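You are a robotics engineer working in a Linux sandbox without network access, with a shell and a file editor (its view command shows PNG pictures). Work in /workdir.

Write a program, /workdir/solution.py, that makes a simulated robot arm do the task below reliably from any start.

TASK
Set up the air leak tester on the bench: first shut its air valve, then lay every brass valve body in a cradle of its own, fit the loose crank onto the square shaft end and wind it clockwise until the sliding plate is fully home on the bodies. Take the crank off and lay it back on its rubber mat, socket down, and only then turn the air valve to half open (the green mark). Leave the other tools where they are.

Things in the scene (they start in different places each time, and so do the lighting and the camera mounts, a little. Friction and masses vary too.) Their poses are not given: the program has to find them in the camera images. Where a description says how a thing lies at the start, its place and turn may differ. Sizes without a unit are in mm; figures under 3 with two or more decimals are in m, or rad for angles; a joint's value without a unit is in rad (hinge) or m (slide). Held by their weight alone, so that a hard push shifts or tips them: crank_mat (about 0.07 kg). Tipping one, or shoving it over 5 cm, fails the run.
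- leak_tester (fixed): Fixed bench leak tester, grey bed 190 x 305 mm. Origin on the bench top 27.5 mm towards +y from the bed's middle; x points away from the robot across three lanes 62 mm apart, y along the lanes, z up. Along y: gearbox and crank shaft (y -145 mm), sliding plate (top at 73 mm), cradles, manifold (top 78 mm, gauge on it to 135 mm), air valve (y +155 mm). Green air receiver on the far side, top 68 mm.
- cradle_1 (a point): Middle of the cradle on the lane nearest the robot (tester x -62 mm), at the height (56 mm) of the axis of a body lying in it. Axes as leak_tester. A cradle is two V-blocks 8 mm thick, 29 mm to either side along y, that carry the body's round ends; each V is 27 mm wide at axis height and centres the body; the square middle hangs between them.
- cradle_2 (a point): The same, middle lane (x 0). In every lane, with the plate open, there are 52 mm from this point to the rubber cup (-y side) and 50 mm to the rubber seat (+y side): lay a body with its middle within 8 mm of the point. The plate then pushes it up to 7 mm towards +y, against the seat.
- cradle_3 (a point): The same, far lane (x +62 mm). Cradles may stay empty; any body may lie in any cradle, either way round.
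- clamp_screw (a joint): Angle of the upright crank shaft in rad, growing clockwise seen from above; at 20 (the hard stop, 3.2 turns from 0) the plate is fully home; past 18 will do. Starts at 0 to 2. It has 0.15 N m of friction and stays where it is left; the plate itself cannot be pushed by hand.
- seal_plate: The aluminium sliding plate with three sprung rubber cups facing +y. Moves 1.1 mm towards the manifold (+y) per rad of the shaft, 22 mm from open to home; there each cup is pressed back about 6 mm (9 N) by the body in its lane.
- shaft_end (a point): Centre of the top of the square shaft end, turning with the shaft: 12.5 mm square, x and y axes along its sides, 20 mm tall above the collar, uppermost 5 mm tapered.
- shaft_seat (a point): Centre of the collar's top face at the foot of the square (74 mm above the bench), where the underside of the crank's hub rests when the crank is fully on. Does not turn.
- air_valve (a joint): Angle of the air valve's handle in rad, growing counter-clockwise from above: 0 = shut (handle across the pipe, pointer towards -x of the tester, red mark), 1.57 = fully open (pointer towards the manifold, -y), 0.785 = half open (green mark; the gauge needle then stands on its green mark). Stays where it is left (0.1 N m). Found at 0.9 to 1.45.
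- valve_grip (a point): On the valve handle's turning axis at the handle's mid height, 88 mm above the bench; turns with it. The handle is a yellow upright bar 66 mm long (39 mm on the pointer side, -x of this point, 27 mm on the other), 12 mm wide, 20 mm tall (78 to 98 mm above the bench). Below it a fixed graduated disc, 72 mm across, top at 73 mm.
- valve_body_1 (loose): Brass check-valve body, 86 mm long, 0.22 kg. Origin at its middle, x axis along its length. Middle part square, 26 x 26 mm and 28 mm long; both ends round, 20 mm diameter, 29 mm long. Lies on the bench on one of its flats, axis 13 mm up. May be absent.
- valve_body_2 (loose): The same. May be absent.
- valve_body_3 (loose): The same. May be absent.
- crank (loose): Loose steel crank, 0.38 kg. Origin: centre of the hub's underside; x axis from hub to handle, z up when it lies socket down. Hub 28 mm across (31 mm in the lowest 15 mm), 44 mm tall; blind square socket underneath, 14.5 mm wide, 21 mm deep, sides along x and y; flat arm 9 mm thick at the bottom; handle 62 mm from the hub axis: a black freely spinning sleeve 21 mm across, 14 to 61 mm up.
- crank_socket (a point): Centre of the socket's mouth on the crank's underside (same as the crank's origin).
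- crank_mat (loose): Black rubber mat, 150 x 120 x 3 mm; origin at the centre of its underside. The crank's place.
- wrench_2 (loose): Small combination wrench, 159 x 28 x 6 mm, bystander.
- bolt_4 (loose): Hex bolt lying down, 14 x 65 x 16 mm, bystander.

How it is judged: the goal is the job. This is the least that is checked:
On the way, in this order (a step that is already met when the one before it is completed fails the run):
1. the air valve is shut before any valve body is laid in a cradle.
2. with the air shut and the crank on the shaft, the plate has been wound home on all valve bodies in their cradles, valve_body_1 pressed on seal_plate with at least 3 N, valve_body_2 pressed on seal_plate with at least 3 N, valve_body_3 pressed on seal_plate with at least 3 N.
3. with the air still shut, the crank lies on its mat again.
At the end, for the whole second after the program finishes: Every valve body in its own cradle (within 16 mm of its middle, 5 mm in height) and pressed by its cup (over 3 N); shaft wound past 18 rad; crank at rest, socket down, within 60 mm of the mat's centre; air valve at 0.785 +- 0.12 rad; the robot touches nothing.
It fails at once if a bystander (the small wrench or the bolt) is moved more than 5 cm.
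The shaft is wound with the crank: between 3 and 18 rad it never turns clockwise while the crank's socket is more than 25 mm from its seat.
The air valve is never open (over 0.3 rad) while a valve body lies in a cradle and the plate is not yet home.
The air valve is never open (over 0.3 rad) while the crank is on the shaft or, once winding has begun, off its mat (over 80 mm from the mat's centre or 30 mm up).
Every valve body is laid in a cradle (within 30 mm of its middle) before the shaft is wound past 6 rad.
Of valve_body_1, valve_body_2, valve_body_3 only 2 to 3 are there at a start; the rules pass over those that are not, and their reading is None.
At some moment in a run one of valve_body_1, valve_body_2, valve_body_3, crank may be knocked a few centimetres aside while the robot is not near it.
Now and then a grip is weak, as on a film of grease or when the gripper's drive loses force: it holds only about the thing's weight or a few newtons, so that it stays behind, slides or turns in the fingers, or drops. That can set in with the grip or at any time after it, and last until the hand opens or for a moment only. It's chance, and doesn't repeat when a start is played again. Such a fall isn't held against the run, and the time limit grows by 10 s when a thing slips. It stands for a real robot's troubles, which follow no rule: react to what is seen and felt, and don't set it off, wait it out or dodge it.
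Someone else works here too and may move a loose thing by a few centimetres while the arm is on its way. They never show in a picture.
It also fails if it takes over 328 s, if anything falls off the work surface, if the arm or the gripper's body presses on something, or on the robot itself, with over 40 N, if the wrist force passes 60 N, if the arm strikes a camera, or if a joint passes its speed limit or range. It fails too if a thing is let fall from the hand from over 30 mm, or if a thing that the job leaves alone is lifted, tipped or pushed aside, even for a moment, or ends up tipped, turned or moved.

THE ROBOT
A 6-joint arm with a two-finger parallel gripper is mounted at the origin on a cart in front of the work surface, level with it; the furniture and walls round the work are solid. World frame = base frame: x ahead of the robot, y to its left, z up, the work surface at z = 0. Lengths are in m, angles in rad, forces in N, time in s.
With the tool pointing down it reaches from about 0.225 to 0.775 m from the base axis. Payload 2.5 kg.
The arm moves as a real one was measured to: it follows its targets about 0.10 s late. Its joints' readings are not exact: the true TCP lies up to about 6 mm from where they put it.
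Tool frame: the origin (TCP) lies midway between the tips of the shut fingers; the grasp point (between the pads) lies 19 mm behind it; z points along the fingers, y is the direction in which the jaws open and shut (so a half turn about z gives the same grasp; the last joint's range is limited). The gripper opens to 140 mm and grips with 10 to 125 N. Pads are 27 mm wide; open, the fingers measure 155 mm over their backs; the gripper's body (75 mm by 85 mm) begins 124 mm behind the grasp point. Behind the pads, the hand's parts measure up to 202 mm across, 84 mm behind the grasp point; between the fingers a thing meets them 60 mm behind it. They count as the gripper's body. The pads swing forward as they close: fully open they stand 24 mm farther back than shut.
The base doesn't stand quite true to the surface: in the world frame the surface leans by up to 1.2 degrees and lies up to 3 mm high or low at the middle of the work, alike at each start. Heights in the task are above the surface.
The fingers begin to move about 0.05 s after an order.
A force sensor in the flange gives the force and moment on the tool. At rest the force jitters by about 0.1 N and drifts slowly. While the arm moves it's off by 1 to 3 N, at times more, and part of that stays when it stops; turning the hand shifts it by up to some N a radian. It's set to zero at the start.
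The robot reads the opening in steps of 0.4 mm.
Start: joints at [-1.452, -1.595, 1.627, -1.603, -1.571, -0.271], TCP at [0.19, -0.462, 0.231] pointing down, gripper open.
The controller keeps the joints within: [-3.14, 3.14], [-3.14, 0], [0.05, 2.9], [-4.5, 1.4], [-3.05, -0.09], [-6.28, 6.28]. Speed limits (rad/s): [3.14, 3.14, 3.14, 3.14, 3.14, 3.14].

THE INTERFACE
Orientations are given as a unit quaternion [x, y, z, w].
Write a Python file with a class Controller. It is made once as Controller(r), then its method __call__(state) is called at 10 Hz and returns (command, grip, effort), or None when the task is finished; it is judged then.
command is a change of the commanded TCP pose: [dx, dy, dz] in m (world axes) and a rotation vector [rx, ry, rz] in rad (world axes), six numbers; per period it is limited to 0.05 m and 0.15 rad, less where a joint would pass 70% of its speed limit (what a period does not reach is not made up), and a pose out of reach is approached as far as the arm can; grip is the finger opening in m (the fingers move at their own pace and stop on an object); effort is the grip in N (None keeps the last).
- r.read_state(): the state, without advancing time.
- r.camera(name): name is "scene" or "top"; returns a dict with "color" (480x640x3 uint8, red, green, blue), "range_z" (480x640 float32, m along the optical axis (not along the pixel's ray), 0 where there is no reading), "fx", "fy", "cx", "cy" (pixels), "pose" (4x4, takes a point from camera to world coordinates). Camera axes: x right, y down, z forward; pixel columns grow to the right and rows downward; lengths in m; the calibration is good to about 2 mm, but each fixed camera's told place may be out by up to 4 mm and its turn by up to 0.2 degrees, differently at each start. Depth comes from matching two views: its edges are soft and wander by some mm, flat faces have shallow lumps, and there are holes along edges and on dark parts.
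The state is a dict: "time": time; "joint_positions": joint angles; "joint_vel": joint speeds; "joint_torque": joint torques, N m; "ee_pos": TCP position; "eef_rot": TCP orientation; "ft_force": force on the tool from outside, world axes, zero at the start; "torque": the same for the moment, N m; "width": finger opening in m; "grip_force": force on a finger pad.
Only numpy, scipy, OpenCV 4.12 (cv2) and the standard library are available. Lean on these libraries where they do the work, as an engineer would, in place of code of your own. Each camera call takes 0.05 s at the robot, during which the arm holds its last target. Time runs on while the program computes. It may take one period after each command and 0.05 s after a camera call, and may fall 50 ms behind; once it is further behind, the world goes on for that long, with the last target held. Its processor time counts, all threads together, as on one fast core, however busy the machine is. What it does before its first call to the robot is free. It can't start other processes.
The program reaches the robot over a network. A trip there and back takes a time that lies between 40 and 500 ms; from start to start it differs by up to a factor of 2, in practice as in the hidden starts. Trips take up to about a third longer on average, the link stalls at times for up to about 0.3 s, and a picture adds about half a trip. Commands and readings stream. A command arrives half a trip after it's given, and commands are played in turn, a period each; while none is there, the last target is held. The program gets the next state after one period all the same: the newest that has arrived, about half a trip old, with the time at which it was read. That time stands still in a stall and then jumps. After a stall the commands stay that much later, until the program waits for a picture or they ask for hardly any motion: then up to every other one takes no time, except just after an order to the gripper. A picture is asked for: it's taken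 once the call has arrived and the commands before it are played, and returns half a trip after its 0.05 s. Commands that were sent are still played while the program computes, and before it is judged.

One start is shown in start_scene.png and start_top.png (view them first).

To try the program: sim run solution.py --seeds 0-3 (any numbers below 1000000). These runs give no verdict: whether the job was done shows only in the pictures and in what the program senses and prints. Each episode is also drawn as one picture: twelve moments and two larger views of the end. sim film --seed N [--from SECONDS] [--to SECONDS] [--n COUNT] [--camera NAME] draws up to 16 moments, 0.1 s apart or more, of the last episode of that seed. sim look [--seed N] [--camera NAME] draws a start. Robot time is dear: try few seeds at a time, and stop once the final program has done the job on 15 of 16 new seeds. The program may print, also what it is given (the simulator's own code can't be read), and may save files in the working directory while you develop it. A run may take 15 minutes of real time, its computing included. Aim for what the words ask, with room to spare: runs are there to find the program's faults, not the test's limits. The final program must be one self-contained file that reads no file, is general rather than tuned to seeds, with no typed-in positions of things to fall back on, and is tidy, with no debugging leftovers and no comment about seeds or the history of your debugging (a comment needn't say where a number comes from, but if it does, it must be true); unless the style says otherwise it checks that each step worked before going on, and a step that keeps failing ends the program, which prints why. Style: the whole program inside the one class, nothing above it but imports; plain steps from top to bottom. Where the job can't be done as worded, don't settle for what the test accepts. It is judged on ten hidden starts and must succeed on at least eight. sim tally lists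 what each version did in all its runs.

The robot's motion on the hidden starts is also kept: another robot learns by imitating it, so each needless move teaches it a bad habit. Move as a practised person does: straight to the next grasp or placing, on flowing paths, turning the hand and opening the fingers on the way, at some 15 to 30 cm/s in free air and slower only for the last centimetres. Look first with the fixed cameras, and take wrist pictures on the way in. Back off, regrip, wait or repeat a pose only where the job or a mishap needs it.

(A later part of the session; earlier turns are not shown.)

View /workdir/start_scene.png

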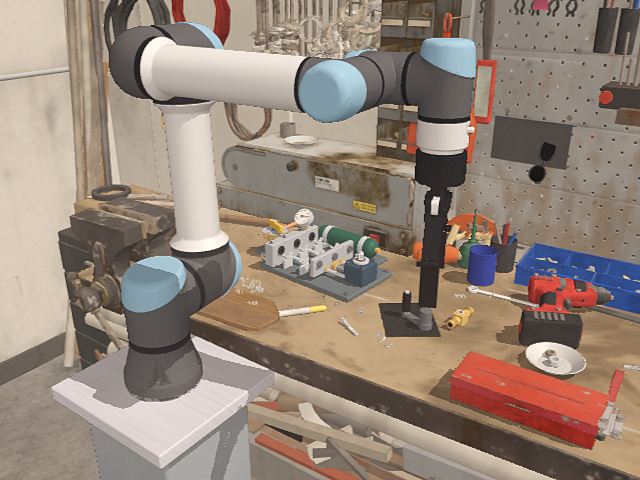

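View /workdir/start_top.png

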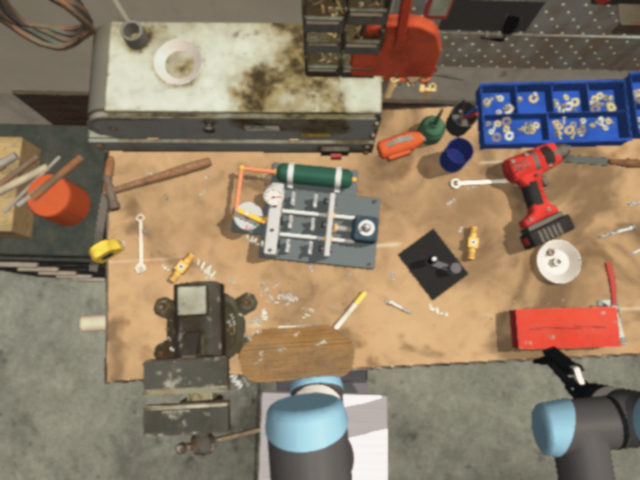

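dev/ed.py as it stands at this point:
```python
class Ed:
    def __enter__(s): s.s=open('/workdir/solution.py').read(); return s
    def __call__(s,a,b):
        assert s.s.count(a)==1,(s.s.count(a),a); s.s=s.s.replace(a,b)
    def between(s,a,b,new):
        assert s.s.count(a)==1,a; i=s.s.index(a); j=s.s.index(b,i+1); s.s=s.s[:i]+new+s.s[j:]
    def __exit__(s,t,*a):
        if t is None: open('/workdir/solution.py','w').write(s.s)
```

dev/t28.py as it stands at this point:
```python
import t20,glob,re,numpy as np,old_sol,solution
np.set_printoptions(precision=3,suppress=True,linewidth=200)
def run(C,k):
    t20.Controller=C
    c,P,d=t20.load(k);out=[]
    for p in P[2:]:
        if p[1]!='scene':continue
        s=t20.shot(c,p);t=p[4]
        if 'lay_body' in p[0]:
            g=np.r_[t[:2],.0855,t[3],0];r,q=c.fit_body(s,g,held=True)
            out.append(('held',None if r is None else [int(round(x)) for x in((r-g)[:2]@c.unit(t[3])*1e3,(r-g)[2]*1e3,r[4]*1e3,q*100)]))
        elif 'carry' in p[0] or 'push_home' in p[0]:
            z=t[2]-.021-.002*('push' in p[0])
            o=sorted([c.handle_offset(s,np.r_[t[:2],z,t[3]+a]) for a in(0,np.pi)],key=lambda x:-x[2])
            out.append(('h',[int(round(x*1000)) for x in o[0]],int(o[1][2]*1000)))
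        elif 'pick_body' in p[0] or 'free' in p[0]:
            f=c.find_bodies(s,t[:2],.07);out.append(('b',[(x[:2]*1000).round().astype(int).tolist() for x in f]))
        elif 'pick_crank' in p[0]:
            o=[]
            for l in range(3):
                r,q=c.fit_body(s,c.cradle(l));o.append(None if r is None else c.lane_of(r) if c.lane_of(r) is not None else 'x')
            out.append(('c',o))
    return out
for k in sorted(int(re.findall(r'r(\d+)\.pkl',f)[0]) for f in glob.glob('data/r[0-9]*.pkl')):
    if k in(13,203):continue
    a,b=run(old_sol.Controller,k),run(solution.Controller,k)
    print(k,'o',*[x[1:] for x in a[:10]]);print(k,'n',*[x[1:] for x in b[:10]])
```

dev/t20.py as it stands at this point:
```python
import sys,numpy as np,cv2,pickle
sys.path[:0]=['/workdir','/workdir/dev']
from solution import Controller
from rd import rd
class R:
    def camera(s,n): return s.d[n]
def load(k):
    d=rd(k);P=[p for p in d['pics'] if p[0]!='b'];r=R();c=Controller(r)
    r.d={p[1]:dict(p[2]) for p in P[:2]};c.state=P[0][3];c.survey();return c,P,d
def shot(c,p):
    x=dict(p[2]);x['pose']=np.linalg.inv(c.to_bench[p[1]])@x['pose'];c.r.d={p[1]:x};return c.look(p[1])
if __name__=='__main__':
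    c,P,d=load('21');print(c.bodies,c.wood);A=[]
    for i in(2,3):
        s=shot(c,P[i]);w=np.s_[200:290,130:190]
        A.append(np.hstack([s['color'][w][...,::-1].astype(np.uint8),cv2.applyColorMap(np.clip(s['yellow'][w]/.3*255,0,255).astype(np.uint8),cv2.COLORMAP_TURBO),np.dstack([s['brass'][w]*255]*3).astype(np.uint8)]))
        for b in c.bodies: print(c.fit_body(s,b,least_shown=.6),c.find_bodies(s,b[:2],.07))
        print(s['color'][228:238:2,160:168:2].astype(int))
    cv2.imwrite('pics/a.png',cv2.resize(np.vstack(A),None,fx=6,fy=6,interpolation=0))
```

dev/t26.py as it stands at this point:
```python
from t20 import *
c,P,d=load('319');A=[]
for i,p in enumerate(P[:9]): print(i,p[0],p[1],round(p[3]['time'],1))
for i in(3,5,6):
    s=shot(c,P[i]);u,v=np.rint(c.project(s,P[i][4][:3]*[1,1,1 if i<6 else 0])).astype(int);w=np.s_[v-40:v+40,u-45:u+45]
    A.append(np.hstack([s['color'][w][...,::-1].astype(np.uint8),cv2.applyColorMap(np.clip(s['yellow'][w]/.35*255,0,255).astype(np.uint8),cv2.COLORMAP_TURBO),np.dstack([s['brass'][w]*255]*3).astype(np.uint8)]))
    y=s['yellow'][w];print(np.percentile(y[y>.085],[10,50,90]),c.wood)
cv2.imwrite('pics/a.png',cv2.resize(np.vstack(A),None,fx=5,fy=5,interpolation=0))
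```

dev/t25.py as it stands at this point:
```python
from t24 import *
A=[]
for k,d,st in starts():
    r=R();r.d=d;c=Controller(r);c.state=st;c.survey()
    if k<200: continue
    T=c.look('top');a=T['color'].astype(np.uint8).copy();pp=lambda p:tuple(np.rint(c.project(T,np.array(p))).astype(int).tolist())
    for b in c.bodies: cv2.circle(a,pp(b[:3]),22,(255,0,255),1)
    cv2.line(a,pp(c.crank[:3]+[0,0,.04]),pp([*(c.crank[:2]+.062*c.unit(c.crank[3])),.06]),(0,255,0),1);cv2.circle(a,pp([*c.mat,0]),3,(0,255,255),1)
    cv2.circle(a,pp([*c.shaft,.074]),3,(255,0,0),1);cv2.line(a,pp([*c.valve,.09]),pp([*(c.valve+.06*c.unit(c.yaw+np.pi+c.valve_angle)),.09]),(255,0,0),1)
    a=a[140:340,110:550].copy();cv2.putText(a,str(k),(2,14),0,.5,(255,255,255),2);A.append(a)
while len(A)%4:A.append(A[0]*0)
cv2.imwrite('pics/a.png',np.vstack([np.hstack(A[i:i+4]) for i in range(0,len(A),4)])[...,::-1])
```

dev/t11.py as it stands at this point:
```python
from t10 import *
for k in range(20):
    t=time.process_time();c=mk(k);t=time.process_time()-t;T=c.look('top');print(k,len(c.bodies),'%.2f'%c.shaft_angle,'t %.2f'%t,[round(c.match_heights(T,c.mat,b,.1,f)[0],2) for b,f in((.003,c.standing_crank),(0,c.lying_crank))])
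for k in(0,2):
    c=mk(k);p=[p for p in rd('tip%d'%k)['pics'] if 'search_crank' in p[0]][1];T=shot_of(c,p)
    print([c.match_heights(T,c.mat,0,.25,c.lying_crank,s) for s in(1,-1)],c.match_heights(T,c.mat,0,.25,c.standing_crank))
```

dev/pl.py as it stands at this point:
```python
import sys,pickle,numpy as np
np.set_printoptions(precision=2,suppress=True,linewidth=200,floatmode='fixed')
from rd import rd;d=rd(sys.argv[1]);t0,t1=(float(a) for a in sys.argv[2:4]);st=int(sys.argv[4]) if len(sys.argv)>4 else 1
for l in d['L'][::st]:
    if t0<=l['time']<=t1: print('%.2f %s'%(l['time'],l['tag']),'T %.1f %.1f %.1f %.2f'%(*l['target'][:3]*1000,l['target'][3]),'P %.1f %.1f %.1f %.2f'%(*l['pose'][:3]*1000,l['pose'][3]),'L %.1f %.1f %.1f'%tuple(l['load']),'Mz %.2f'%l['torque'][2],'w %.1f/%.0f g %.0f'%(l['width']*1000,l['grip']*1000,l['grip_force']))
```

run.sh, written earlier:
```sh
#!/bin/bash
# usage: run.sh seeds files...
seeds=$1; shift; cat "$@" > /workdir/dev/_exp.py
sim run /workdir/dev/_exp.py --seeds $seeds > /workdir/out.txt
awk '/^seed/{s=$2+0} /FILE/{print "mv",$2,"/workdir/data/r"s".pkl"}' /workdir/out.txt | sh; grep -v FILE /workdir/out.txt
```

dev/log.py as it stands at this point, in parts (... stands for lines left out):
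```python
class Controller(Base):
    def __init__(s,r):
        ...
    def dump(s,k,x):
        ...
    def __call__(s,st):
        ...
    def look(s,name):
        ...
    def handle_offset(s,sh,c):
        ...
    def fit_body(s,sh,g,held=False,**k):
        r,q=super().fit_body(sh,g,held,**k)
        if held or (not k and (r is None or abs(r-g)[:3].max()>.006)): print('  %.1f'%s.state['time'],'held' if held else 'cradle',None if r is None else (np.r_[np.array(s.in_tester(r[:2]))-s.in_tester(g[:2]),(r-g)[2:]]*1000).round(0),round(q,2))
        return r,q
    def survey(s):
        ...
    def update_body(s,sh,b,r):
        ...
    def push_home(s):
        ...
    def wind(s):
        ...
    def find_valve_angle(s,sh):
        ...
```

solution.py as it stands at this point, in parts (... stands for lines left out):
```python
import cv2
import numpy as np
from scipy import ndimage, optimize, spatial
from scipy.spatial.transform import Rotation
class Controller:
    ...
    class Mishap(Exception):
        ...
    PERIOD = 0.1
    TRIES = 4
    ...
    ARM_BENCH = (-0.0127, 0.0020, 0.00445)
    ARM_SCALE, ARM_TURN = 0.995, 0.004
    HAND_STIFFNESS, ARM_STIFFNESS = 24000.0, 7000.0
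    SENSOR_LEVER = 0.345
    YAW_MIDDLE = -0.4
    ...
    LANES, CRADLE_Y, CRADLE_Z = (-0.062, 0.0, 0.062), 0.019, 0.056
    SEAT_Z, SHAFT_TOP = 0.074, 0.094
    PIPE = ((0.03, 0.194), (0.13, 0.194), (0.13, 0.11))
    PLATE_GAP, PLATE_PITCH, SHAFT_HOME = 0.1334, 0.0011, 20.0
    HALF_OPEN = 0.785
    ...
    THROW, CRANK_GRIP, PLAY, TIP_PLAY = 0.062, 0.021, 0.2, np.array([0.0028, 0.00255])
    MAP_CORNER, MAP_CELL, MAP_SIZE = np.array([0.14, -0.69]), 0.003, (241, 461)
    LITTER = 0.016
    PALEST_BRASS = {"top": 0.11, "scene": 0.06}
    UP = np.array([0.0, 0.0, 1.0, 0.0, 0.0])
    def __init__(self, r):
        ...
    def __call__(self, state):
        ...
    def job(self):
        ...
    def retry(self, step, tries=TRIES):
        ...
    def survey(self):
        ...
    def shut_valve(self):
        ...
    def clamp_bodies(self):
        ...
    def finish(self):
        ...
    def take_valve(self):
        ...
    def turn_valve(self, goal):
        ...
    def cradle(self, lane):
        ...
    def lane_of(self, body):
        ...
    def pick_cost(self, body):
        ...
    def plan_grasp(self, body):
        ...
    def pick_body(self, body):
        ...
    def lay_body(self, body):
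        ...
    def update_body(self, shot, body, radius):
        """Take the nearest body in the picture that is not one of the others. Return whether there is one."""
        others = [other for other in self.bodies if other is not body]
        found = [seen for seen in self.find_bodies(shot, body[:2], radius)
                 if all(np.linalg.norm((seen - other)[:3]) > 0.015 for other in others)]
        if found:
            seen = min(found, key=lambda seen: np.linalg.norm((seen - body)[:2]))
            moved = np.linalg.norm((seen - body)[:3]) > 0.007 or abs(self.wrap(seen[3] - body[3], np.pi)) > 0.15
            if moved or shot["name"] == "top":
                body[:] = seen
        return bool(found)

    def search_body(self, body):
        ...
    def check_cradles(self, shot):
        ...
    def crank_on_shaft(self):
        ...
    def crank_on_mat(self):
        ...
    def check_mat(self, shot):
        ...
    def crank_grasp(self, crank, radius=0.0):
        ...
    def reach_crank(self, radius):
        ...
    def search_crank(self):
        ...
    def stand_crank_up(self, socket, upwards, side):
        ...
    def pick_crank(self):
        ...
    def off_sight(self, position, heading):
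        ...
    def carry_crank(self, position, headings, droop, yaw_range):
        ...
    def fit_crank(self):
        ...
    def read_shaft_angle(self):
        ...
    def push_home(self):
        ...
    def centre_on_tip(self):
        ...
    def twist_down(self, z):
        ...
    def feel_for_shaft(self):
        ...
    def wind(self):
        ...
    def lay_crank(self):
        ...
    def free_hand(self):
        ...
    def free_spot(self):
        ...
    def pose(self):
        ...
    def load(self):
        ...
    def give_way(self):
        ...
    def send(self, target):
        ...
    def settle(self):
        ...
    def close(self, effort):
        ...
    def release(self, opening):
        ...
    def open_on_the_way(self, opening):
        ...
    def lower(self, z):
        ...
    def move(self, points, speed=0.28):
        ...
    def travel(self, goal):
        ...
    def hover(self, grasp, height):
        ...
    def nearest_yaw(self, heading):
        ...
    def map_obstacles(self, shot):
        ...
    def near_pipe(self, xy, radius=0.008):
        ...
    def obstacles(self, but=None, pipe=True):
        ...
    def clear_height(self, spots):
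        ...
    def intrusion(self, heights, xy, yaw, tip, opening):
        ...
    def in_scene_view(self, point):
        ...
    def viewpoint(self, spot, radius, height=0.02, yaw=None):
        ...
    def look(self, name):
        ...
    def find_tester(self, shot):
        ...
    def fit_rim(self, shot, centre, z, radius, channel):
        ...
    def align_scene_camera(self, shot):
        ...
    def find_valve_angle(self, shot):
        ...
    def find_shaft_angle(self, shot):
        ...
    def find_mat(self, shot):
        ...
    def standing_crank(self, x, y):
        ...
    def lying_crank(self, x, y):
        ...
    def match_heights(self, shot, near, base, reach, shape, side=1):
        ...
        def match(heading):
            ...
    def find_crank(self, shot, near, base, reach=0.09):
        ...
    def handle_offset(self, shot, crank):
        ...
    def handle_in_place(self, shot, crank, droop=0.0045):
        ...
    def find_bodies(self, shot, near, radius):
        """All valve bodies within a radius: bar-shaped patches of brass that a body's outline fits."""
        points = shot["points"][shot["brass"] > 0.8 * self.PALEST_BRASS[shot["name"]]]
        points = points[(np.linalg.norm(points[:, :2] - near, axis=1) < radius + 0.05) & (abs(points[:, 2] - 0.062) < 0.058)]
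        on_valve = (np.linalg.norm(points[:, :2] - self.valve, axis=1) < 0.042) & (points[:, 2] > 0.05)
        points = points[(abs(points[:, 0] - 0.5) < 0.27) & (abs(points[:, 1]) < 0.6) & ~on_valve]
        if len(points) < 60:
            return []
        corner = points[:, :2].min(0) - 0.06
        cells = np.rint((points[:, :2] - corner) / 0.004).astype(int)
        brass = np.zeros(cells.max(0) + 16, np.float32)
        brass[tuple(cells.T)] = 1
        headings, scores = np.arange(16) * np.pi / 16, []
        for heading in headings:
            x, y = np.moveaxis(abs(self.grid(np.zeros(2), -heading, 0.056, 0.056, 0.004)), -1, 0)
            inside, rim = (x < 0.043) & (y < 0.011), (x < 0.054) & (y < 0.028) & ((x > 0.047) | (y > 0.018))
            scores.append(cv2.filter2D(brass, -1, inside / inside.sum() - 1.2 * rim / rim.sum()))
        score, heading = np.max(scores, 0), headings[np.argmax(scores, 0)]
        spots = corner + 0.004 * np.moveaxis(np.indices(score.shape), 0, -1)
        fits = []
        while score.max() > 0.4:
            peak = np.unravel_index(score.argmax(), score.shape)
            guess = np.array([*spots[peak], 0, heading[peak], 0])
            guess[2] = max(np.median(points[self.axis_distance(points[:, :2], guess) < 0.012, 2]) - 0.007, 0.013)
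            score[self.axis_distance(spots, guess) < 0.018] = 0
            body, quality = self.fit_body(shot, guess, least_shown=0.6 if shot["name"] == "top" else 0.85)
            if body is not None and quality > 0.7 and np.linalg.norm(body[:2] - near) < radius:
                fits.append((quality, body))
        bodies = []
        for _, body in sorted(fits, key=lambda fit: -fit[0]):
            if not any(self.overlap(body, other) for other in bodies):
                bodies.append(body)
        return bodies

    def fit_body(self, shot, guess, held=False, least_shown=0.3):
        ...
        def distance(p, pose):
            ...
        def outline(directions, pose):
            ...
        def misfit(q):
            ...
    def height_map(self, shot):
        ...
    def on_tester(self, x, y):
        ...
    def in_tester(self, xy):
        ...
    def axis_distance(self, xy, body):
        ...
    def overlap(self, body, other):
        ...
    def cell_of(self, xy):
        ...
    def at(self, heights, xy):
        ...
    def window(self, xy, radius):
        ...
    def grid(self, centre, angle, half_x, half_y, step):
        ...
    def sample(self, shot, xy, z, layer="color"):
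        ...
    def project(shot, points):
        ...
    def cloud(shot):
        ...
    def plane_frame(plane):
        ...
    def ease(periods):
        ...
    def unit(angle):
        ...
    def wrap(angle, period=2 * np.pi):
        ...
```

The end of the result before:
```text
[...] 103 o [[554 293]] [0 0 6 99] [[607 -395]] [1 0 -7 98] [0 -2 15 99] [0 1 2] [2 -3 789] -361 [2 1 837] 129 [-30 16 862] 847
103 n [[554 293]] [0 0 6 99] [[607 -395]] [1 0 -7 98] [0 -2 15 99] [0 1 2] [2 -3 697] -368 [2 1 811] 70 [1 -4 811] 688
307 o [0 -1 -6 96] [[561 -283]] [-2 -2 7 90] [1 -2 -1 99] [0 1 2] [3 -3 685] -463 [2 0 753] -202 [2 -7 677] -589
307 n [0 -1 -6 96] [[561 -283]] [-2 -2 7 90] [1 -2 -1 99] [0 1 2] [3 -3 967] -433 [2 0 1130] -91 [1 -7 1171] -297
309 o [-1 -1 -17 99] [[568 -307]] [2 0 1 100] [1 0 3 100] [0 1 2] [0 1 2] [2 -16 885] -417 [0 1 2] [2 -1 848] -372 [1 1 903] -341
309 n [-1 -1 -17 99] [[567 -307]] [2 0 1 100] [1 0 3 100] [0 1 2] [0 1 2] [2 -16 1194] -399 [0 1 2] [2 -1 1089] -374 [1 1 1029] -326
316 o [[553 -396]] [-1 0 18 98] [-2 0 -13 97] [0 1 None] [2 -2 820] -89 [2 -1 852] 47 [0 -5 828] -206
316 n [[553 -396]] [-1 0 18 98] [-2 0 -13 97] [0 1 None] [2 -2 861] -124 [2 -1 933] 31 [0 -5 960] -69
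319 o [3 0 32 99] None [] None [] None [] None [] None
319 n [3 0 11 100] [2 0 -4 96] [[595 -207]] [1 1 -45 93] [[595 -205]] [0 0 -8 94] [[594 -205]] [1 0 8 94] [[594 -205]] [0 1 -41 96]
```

```bash
cd /workdir/dev; cat > x1.py <<'EOF'
from ed import Ed
with Ed() as e:
    e('''        i, j = np.unravel_index(score.argmax(), score.shape)
        return across[0, j], up[30 + i, 0] - 0.064, score.max()
''','''        peaks = (score == ndimage.maximum_filter(score, 11)) & (score > score.max() - 0.3)
        matches = np.c_[across[30:][peaks], up[30:][peaks] - 0.064, score[peaks]]
        return matches[np.linalg.norm(matches[:, :2], axis=1).argmin()]
''')
    e("contrast > 0\n","contrast > 0.3\n")
EOF
python3 x1.py; cd ..; python3 dev/t28.py | tr -d ',()' | grep ' n ' | cut -c1-220;  cat > dev/t26.py <<'EOF'
from t20 import *
c,P,d=load('7');A=[]
p=[p for p in P if p[1]=='scene' and 'pick_body' in p[0]][0]
s=shot(c,p);u,v=np.rint(c.project(s,p[4][:3]*[1,1,0])).astype(int);w=np.s_[v-40:v+40,u-45:u+45]
A.append(np.hstack([s['color'][w][...,::-1].astype(np.uint8),cv2.applyColorMap(np.clip(s['yellow'][w]/.35*255,0,255).astype(np.uint8),cv2.COLORMAP_TURBO),np.dstack([(s['brass'][w]>.048)*255]*3).astype(np.uint8)]))
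f=c.fit_body
def g(*a,**k):
    r=f(*a,**k);print(a[1].round(3),r);return r
c.fit_body=g;c.find_bodies(s,p[4][:2],.07);print(c.bodies)
cv2.imwrite('pics/a.png',cv2.resize(np.vstack(A),None,fx=5,fy=5,interpolation=0))
EOF
python3 dev/t26.py
```

View /workdir/pics/a.png

```text
0 n [None None None] [-1 -2 1223] -445 [-1 1 1231] -12
1 n [[617 -225]] [0 0 -8 98] [0 1 7 99] [-4 0 -11 100] [0 1 2] [0 -2 1009] 135 [0 1 1006] 347 [1 -4 1017] 281
2 n [None None None] [0 -1 1234] 366 [1 1 1210] 265
3 n [[594 398]] [-1 0 -6 99] [[569 -352]] [[573 -350]] [[572 -351]] [3 -1 3 99] [0 1 None] [2 -1 1022] 198 [2 1 1087] 429 [-2 -3 987] 781
4 n [1 0 6 97] [[568 -431]] [0 -1 22 99] [0 1 None] [1 -2 1039] 175 [1 0 1046] 217 [0 -4 1123] -582
5 n [None None None] [1 -2 1090] -584 [1 0 1075] -612
6 n [None None None] [0 -2 965] 420 [0 0 926] 401
7 n [] [3 -2 3 97] [[537 -315]] [2 0 19 98] [[669 263]] [[667 260]] [[669 262]] [3 -2 17 100] [0 1 2] [2 -1 1111] 147
8 n [None None None] [2 -1 1159] -577 [1 1 1193] 84
9 n [None None None] [0 0 1197] -17 [-1 2 1257] 5
10 n [None None None] [3 -1 901] -505 [3 1 739] -181
20 n [1 1 0 98] [[591 -403]] [3 1 -8 98] [0 1 None] [3 -5 1093] -486 [0 1 None] [2 -1 1052] -512 [1 2 1096] 384 [] [5 -2 1071] 327
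21 n [] [1 0 2 98] [] [2 0 9 98] [0 1 None] [1 -2 1184] 633 [1 0 1179] 326 [1 -4 1170] -466
22 n [0 1 5 99] [[639 -217]] [0 1 31 99] [0 1 None] [-1 -2 858] -6 [-1 0 890] 383 [-1 -3 917] -517
23 n [2 1 12 99] [-1 0 8 96] [[510 -407]] [0 -1 24 100] [0 1 2] [1 -4 960] -491 [1 -2 988] 408 [1 -3 1172] -545
100 n [[585 235]] [3 0 13 98] [[510 -336]] [[510 -333]] [2 0 13 97] [2 0 17 99] [0 1 2] [1 -2 1201] 173 [1 0 1162] 358 [0 -5 1106] -516
101 n [1 -1 -26 98] [[510 -332]] [[522 -284]] [0 -1 -23 99] [0 -1 -2 99] [0 1 2] [1 -1 1311] -79 [0 1 1122] 65 [0 -5 1076] 651
102 n [3 0 12 99] [3 0 -13 98] [[505 -409]] [2 -1 17 99] [0 1 2] [1 -1 1175] -151 [0 2 1303] 350 [0 -3 1282] -258
103 n [[554 293]] [0 0 6 99] [[607 -395]] [1 0 -7 98] [0 -2 15 99] [0 1 2] [2 -3 697] -647 [2 1 811] -176 [1 -4 811] 688
307 n [0 -1 -6 96] [[561 -283]] [-2 -2 7 90] [1 -2 -1 99] [0 1 2] [3 -3 967] -657 [2 0 1130] -330 [1 -7 1171] -366
309 n [-1 -1 -17 99] [[567 -307]] [2 0 1 100] [1 0 3 100] [0 1 2] [0 1 2] [2 -16 1194] -459 [0 1 2] [2 -1 1089] -461 [1 1 1029] -555
316 n [[553 -396]] [-1 0 18 98] [-2 0 -13 97] [0 1 None] [2 -2 861] -338 [2 -1 933] -147 [0 -5 960] -341
319 n [3 0 11 100] [2 0 -4 96] [[595 -207]] [1 1 -45 93] [[595 -205]] [0 0 -8 94] [[594 -205]] [1 0 8 94] [[594 -205]] [0 1 -41 96]
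[0.655 0.263 0.013 2.749 0.   ] (array([0.65498534, 0.26473239, 0.013     , 2.84125718, 0.        ]), np.float64(0.7008909370199693))
[array([ 0.53748908, -0.31603293,  0.013     ,  1.8941459 ,  0.        ]), array([0.66999047, 0.26605424, 0.013     , 3.0082517 , 0.        ]), array([0.58186685, 0.27611037, 0.013     , 0.28736292, 0.        ])]
```

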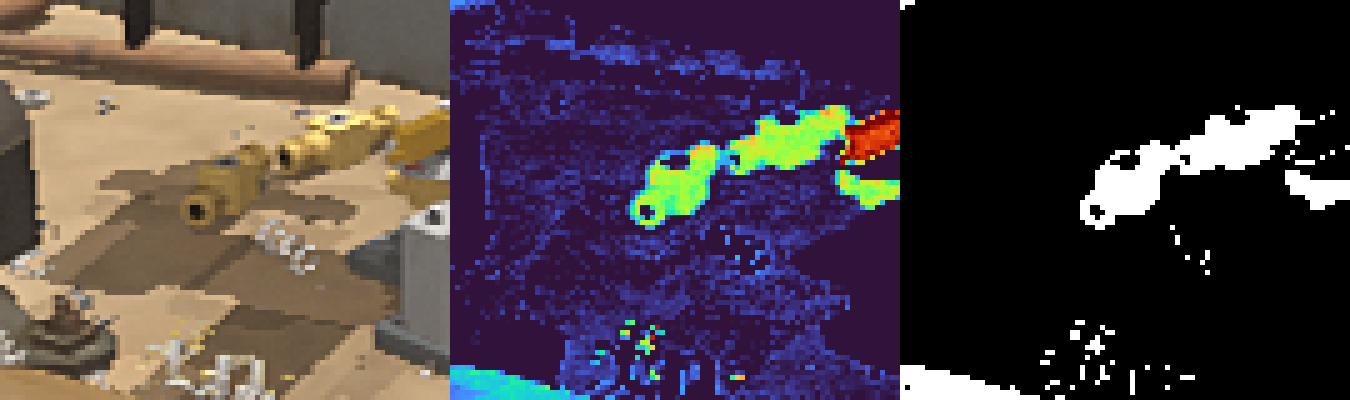

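```bash
cd /workdir/dev; cat > x1.py <<'EOF'
from ed import Ed
with Ed() as e:
    e('''0.8 * self.PALEST_BRASS[shot["name"]]]''','''0.085]''')
    e('''        if found:
            seen = min(found''','''        if not found:
            seen, quality = self.fit_body(shot, body, least_shown=0.85)
            if seen is not None and quality > 0.85 and not any(self.overlap(seen, other) for other in others):
                found = [seen]
        if found:
            seen = min(found''')
EOF
python3 x1.py; cd ..; python3 dev/t25.py; python3 dev/t11.py | head -20 | cut -d' ' -f1,2 | tr '\n' ';'; sed -i 's/ or (not k and/ or (not k and/' dev/log.py; dev/run.sh 319,312,314,318 solution.py dev/log.py; sim tally | tail -2
```

```text
0 2;1 3;2 3;3 2;4 2;5 2;6 3;7 3;8 2;9 2;10 2;11 3;12 3;13 2;14 3;15 2;16 2;17 3;18 2;19 2;seed 319: ran (67.5 s, 0.61 s of it while the program computed)
  peaks (forces smoothed over 0.04 s; joint_speed as a share of its limit): {'wrist_N': 26.24, 'joint_speed': 0.38}; upsets: ['valve_body_1 was moved 15 mm at 3.7 s', 'valve_body_1 knocked at 23.6 s']
  printed:
      valve 1.08
      9.3 top sees True [0.518 0.319 0.013] [ 7. 14.  0.]
      13.4 held [-0. -3. -0.  0.  5.] 0.99
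      16.8 top sees True [0.536 0.44  0.013] [0. 0. 0.]
      21.4 held [  0.  -2.   0.   0. -17.] 0.92
      25.1 scene sees True [ 0.552 -0.453  0.013] [0. 0. 0.]
      30.1 held [ 0. -0. -0.  0. 16.] 0.96
      33.5 handle [0, 1, 543]
      36.7 handle [1, -1, 1267]
      insert 5.1s [  0.2  -0.  -43.    0.    0. ] est 0.56
      41.8 handle [1, 1, 1283]
      wound from 0.56 to 20.32 [-0.4  0.4]
      57.8 handle [-1, -4, 918]
      valve 0.77
    Done: bodies clamped, crank on its mat, air half open.
seed 312: ran (94.45 s, 1.29 s of it while the program computed)
  peaks (forces smoothed over 0.04 s; joint_speed as a share of its limit): {'wrist_N': 28.97, 'joint_speed': 0.34}; upsets: ['valve_body_1 was moved 31 mm at 18.2 s', 'valve_body_2 knocked at 26.8 s']
  printed:
      valve 1.02
      11.1 scene sees True [ 0.555 -0.422  0.013] [0. 0. 0.]
      15.3 held [ 0.  1. -0.  0.  4.] 0.96
      19.1 top sees True [0.459 0.484 0.013] [-0.  1.  0.]
      24.2 held [-0. -2. -0.  0. 14.] 0.97
      27.9 top sees True [0.43  0.399 0.013] [-31.   4.   0.]
      32.2 top sees True [0.425 0.415 0.013] [ 0. -4.  0.]
      37.5 held [ -0.   3.  -0.   0. 286.] 0.99
    37.5 s: the valve body has shifted in the fingers
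      45.4 scene sees True [ 0.537 -0.282  0.013] [1. 9. 0.]
      49.3 held [-0. -1. -0.  0. 15.] 0.99
      52.7 handle [2, -1, 924]
      56.1 handle [2, -2, 908]
      insert 12.7s [ 4.0e-01 -1.5e+00 -4.3e+01 -7.8e+02  0.0e+00] est 0.52
      68.7 handle [2, 0, 1288]
      wound from 1.30 to 20.32 [-0.3  0.5]
      84.5 handle [1, -5, 1232]
      valve 0.77
    Done: bodies clamped, crank on its mat, air half open.
seed 314: ran (78.17 s, 0.71 s of it while the program computed)
  peaks (forces smoothed over 0.04 s; joint_speed as a share of its limit): {'wrist_N': 15.96, 'joint_speed': 0.39}; upsets: ['valve_body_1 was moved 18 mm at 4.0 s', 'valve_body_3 knocked at 35.2 s']
  printed:
      valve 1.04
      8.7 top sees True [0.535 0.311 0.013] [0. 0. 0.]
      13.2 held [-0.  0. -0.  0. -1.] 1.0
      16.5 scene sees True [ 0.546 -0.402  0.013] [0. 0. 0.]
      20.7 held [-0.  1. -0.  0.  4.] 1.0
      24.0 top sees True [0.52  0.395 0.013] [ 2. 18.  0.]
    26.1 s: the thing in the fingers was lost
      28.5 top sees True [0.521 0.393 0.013] [-3.  7.  0.]
    31.1 s: the thing in the fingers was lost
      33.5 top sees True [0.521 0.391 0.013] [-4.  8.  0.]
      38.5 held [ 0.  2. -1.  0.  7.] 1.0
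      41.9 handle [0, 0, 1163]
      45.6 handle [2, -1, 1279]
      insert 6.5s [  0.8  -0.4 -43.  250.    0. ] est 0.67
      52.1 handle [2, 0, 681]
      wound from 0.42 to 20.32 [-0.6 -0.8]
      68.3 handle [1, -2, 783]
      valve 0.76
    Done: bodies clamped, crank on its mat, air half open.
seed 318: ran (76.87 s, 0.55 s of it while the program computed)
  peaks (forces smoothed over 0.04 s; joint_speed as a share of its limit): {'wrist_N': 26.63, 'joint_speed': 0.33}; upsets: ['valve_body_3 knocked at 37.9 s']
  printed:
      valve 1.18
      10.6 top sees True [0.506 0.35  0.013] [ 1. -0.  0.]
      17.7 held [-0. -2.  1.  0. 26.] 0.98
      20.5 top sees True [0.536 0.433 0.013] [0. 0. 0.]
    23.2 s: the thing in the fingers was lost
      25.6 top sees True [0.539 0.433 0.013] [1. 8. 0.]
    28.7 s: the thing in the fingers was lost
      31.1 top sees True [0.55  0.428 0.013] [8. 4. 0.]
      35.6 held [ 0. -3.  1.  0. -1.] 0.96
      39.1 handle [-1, -1, 1209]
      43.2 handle [0, -1, 814]
      insert 7.2s [ -1.6   0.6 -43.  300.    0. ] est 1.3
      50.4 handle [0, 1, 912]
      50.8 cradle [ -1.   6.  -0. -22.   1.] 0.82
      wound from 1.00 to 20.32 [ 0.2 -0.5]
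      66.7 handle [1, -2, 948]
      valve 0.77
    Done: bodies clamped, crank on its mat, air half open.
seed 312 drawn, picture: /workdir/pics/film_101_312.png
seed 314 drawn, picture: /workdir/pics/film_101_314.png
seed 318 drawn, picture: /workdir/pics/film_101_318.png
seed 319 drawn, picture: /workdir/pics/film_101_319.png
4 run
319 valve_body_1 3.7 [0.51 0.12 0.13] [([0.51, 0.3], 0.223), ([0.55, -0.45], 0.583), ([0.54, 0.44], 0.345), ([0.41, -0.2], 0.353)]
312 valve_body_1 18.2 [0.4  0.32 0.19] [([0.56, -0.42], 0.774), ([0.46, 0.48], 0.25), ([0.46, 0.4], 0.202), ([0.4, -0.33], 0.675)]
314 valve_body_1 4.0 [0.58 0.17 0.12] [([0.55, -0.4], 0.582), ([0.53, 0.31], 0.185), ([0.52, 0.38], 0.243), ([0.42, -0.37], 0.573)]
version 20, /workdir/dev/_exp.py: 4 runs, on seeds 312,314,318-319; peak wrist force 29 N, highest fall 1 mm, largest shift of a thing to be left alone 0 mm
The program as it stands hasn't run.
```

```bash
cd /workdir; for a in "314 25.3 26.2" "314 30.3 31.2" "314 35 36.2" "318 22.3 23.3" "318 27.8 28.8" "100 17.6 18.5" "101 19 20.2"; do echo $a; python3 dev/pl.py $a 1 | awk '{print $1,$2,$11,$15,$16,$17,$(NF-2),$NF}' | cut -c1-100; done
```

```text
314 25.3 26.2
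25.32 pick_body/close 10.7 -0.5 2.4 Mz 60.1/0 0
25.43 pick_body/close 8.2 -0.6 2.4 Mz 46.1/0 0
25.52 pick_body/close 8.0 -0.3 3.6 Mz 24.9/0 18
25.62 lay_body/travel/move 8.1 -0.4 3.5 Mz 24.9/0 18
25.73 lay_body/travel/move 8.1 -0.4 3.5 Mz 24.9/0 18
25.82 lay_body/travel/move 9.5 -0.4 -0.1 Mz 24.9/0 18
25.93 lay_body/travel/move 17.1 -0.4 -0.3 Mz 24.9/0 18
26.02 lay_body/travel/move 29.2 -0.4 1.2 Mz 15.5/0 0
26.12 free_hand/release 45.2 -0.1 2.5 Mz 0.0/36 0
314 30.3 31.2
30.30 pick_body/close 11.1 -0.6 2.9 Mz 60.1/0 0
30.41 pick_body/close 8.2 -0.5 2.2 Mz 46.1/0 0
30.51 pick_body/close 8.1 -0.3 2.4 Mz 24.9/0 18
30.61 lay_body/travel/move 8.1 -0.4 3.2 Mz 24.9/0 18
30.70 lay_body/travel/move 8.1 -0.5 3.2 Mz 24.9/0 18
30.81 lay_body/travel/move 9.8 -0.4 -0.2 Mz 24.9/0 17
30.91 lay_body/travel/move 17.1 -0.3 0.2 Mz 25.3/0 13
31.00 lay_body/travel/move 29.2 -0.5 0.6 Mz 18.5/0 0
31.11 free_hand/release 46.4 -0.3 2.0 Mz 0.0/36 0
31.20 free_hand/release 58.1 -0.5 2.9 Mz 0.0/36 0
314 35 36.2
35.08 pick_body/travel/move 24.9 -0.6 2.8 Mz 60.1/60 0
35.18 pick_body/close 16.8 -0.6 2.2 Mz 60.1/0 0
35.28 pick_body/close 11.1 -0.5 2.5 Mz 60.1/0 0
35.38 pick_body/close 8.3 -0.5 1.9 Mz 48.0/0 0
35.48 pick_body/close 8.0 -0.6 3.4 Mz 24.9/0 18
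35.58 lay_body/travel/move 8.1 -0.5 3.3 Mz 24.9/0 18
35.69 lay_body/travel/move 8.1 -0.4 3.5 Mz 24.9/0 18
35.79 lay_body/travel/move 9.7 -0.6 -0.4 Mz 24.9/0 18
35.88 lay_body/travel/move 15.9 -0.5 -1.8 Mz 24.9/0 18
35.98 lay_body/travel/move 27.5 -0.3 -1.3 Mz 24.9/0 18
36.08 lay_body/travel/move 40.6 -0.1 0.4 Mz 24.9/0 18
36.18 lay_body/travel/move 52.1 -0.4 0.2 Mz 24.9/0 18
318 22.3 23.3
22.39 pick_body/close 8.0 0.1 2.6 Mz 32.5/0 0
22.49 pick_body/close 8.1 0.1 4.0 Mz 24.9/0 19
22.59 lay_body/travel/move 8.1 0.1 3.4 Mz 24.9/0 19
22.70 lay_body/travel/move 8.1 0.3 2.6 Mz 25.3/0 10
22.79 lay_body/travel/move 8.0 0.3 2.8 Mz 25.7/0 8
22.88 lay_body/travel/move 8.1 0.3 1.8 Mz 25.7/0 7
23.00 lay_body/travel/move 11.6 0.3 0.7 Mz 25.7/0 7
23.09 lay_body/travel/move 19.9 0.7 0.7 Mz 25.7/0 6
23.19 free_hand/release 33.4 0.7 1.5 Mz 4.9/36 0
23.29 free_hand/release 47.7 0.4 1.4 Mz 0.0/36 0
318 27.8 28.8
27.84 pick_body/close 8.0 0.0 2.4 Mz 54.8/0 0
27.95 pick_body/close 8.0 0.0 2.6 Mz 27.6/0 0
28.05 pick_body/close 8.1 0.1 3.3 Mz 24.9/0 20
28.15 lay_body/travel/move 8.1 0.1 3.5 Mz 24.9/0 20
28.25 lay_body/travel/move 8.1 0.2 3.4 Mz 24.9/0 20
28.36 lay_body/travel/move 8.3 0.1 -0.2 Mz 24.9/0 19
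28.45 lay_body/travel/move 11.0 0.3 -0.9 Mz 24.9/0 18
28.55 lay_body/travel/move 19.8 0.7 -1.1 Mz 24.9/0 18
28.66 free_hand/release 34.6 0.7 2.1 Mz 1.9/36 0
28.75 free_hand/release 48.0 0.4 1.6 Mz 0.0/36 0
100 17.6 18.5
17.63 pick_body/close 8.0 0.1 2.8 Mz 65.0/0 0
17.73 pick_body/close 8.0 0.1 3.0 Mz 40.1/0 0
17.83 pick_body/close 8.1 0.2 5.9 Mz 24.9/0 20
17.93 lay_body/travel/move 8.1 0.2 4.0 Mz 24.9/0 20
18.03 lay_body/travel/move 8.1 0.2 3.9 Mz 24.9/0 20
18.13 lay_body/travel/move 9.1 0.1 0.6 Mz 24.9/0 19
18.23 lay_body/travel/move 15.0 -0.0 -0.0 Mz 24.9/0 16
18.32 lay_body/travel/move 25.4 -0.4 0.4 Mz 24.9/0 9
18.43 free_hand/release 41.4 -0.3 1.4 Mz 0.0/36 0
101 19 20.2
19.02 pick_body/close 8.0 0.2 2.5 Mz 56.7/0 0
19.12 pick_body/close 8.0 0.2 2.6 Mz 29.9/0 0
19.22 pick_body/close 8.1 0.1 4.1 Mz 24.9/0 20
19.32 lay_body/travel/move 8.1 0.1 3.9 Mz 24.9/0 20
19.43 lay_body/travel/move 8.1 0.1 3.9 Mz 24.9/0 20
19.52 lay_body/travel/move 8.2 -0.1 1.8 Mz 24.9/0 20
19.62 lay_body/travel/move 10.7 0.1 -1.0 Mz 24.9/0 20
19.72 lay_body/travel/move 18.1 -0.1 -1.2 Mz 24.9/0 20
19.82 lay_body/travel/move 30.1 -0.4 -1.0 Mz 24.9/0 20
19.93 lay_body/travel/move 43.4 -0.2 0.1 Mz 24.9/0 20
20.02 lay_body/travel/move 50.9 -0.0 0.4 Mz 24.9/0 18
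20.12 free_hand/release 60.7 0.1 3.6 Mz 0.4/36 0
```

```bash
cd /workdir; sim run solution.py --seeds 400-403
```

```text
seed 400: ran (70.35 s, 0.73 s of it while the program computed)
  peaks (forces smoothed over 0.04 s; joint_speed as a share of its limit): {'wrist_N': 19.65, 'joint_speed': 0.37}; upsets: ['valve_body_2 knocked at 57.8 s']
  printed:
    Done: bodies clamped, crank on its mat, air half open.
seed 401: ran (74.85 s, 0.8 s of it while the program computed)
  peaks (forces smoothed over 0.04 s; joint_speed as a share of its limit): {'wrist_N': 15.19, 'joint_speed': 0.38}; upsets: ['valve_body_1 was moved 19 mm at 32.0 s']
  printed:
    20.5 s: the thing in the fingers was lost
    Done: bodies clamped, crank on its mat, air half open.
seed 402: ran (66.58 s, 0.73 s of it while the program computed)
  peaks (forces smoothed over 0.04 s; joint_speed as a share of its limit): {'wrist_N': 26.26, 'joint_speed': 0.33}; upsets: ['valve_body_2 was moved 20 mm at 4.1 s']
  printed:
    27.7 s: the thing in the fingers was lost
    Done: bodies clamped, crank on its mat, air half open.
seed 403: ran (71.28 s, 0.48 s of it while the program computed)
  peaks (forces smoothed over 0.04 s; joint_speed as a share of its limit): {'wrist_N': 27.12, 'joint_speed': 0.36}; upsets: ['valve_body_1 was moved 28 mm at 4.0 s', 'valve_body_1 knocked at 7.5 s']
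  printed:
    Done: bodies clamped, crank on its mat, air half open.
seed 400 drawn, picture: /workdir/pics/film_105_400.png
seed 401 drawn, picture: /workdir/pics/film_105_401.png
seed 402 drawn, picture: /workdir/pics/film_105_402.png
seed 403 drawn, picture: /workdir/pics/film_105_403.png
4 run
```

```bash
cd /workdir; cat > dev/ends.py <<'EOF'
import sys,cv2,numpy as np,glob
A=[]
for k in sys.argv[1:]:
    f=sorted(glob.glob('pics/film_*_%s.png'%k),key=lambda f:int(f.split('_')[1]))[-1];a=cv2.imread(f)
    a=cv2.resize(a[790:1010,90:520],None,fx=2,fy=2,interpolation=cv2.INTER_CUBIC);cv2.putText(a,k,(4,24),0,.9,(255,255,255),2);A.append(a)
cv2.imwrite('pics/a.png',np.vstack([np.hstack(A[i:i+2]) for i in range(0,len(A),2)]))
EOF
sim run solution.py --seeds 404-407; python3 dev/ends.py 400 401 402 403 404 405 406 407
```

View /workdir/pics/a.png

```text
seed 404: ran (68.07 s, 0.6 s of it while the program computed)
  peaks (forces smoothed over 0.04 s; joint_speed as a share of its limit): {'wrist_N': 13.79, 'joint_speed': 0.39}; upsets: ['valve_body_1 was moved 27 mm at 16.0 s', 'valve_body_2 knocked at 57.8 s']
  printed:
    Done: bodies clamped, crank on its mat, air half open.
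seed 405: ran (66.93 s, 0.7 s of it while the program computed)
  peaks (forces smoothed over 0.04 s; joint_speed as a share of its limit): {'wrist_N': 37.7, 'joint_speed': 0.33}; upsets: ['valve_body_3 knocked at 55.4 s']
  printed:
    Done: bodies clamped, crank on its mat, air half open.
seed 406: stopped at 40.33 s: the arm or the gripper's body pressed on something with over 40 N (40.33 s, 1.11 s of it while the program computed)
  peaks (forces smoothed over 0.04 s; joint_speed as a share of its limit): {'wrist_N': 17.67, 'joint_speed': 0.36}; upsets: ['crank knocked at 22.4 s']
seed 407: ran (78.61 s, 1.12 s of it while the program computed)
  peaks (forces smoothed over 0.04 s; joint_speed as a share of its limit): {'wrist_N': 28.61, 'joint_speed': 0.43}; upsets: ['valve_body_3 knocked at 52.1 s']
  printed:
    Done: bodies clamped, crank on its mat, air half open.
seed 404 drawn, picture: /workdir/pics/film_109_404.png
seed 405 drawn, picture: /workdir/pics/film_109_405.png
seed 406 drawn, picture: /workdir/pics/film_109_406.png
seed 407 drawn, picture: /workdir/pics/film_109_407.png
4 run
```

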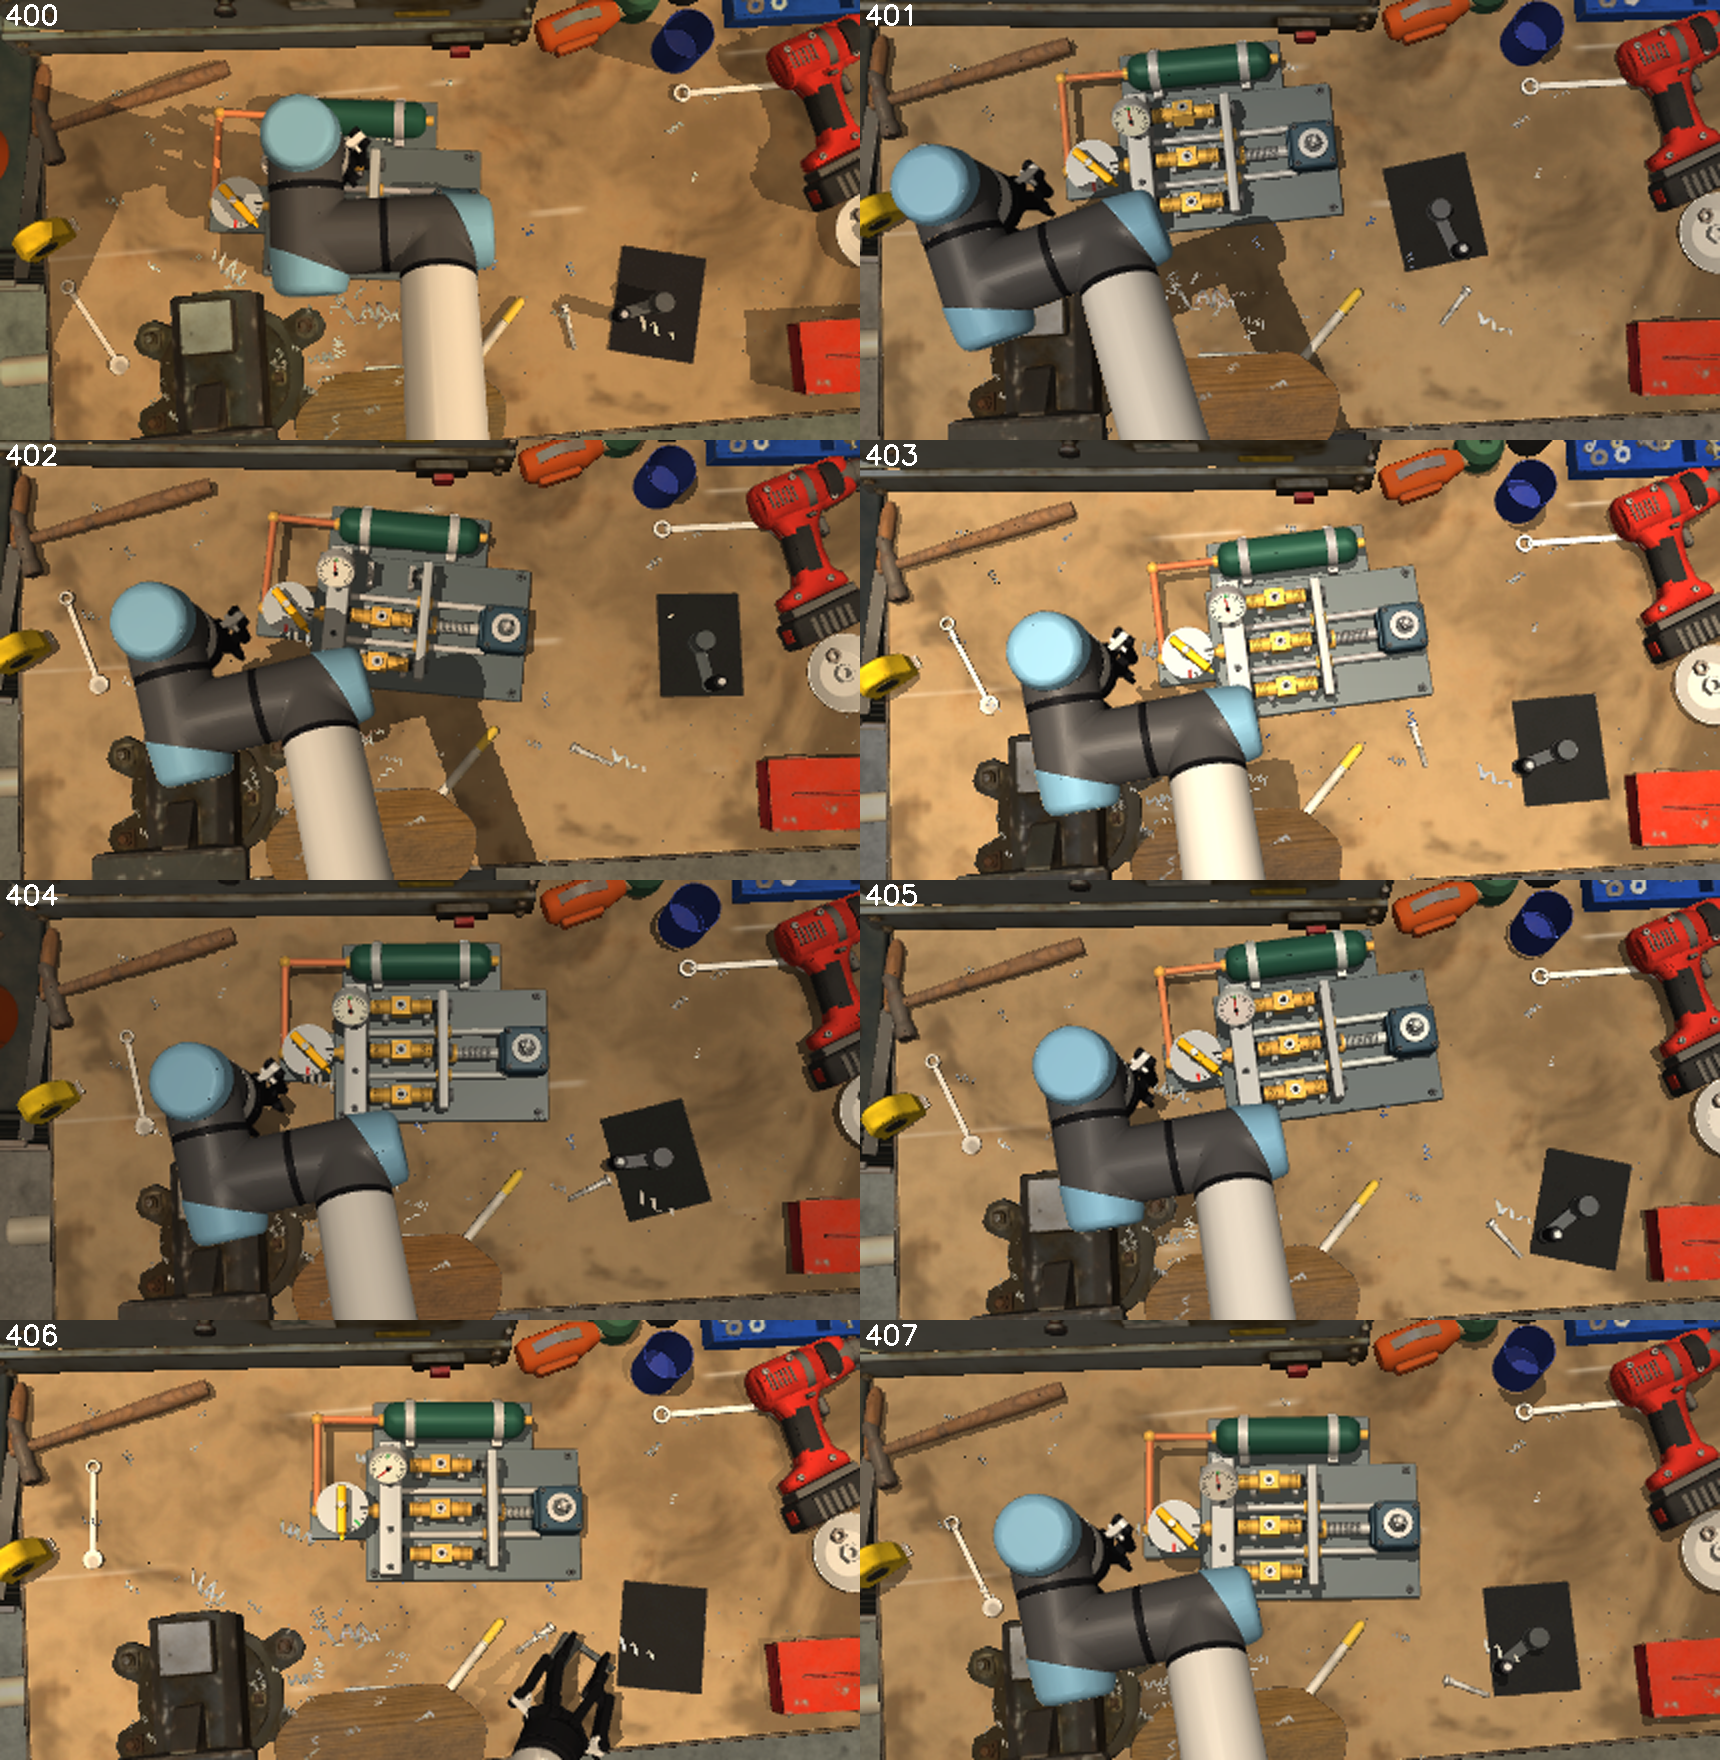

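View /workdir/pics/film_109_406.png

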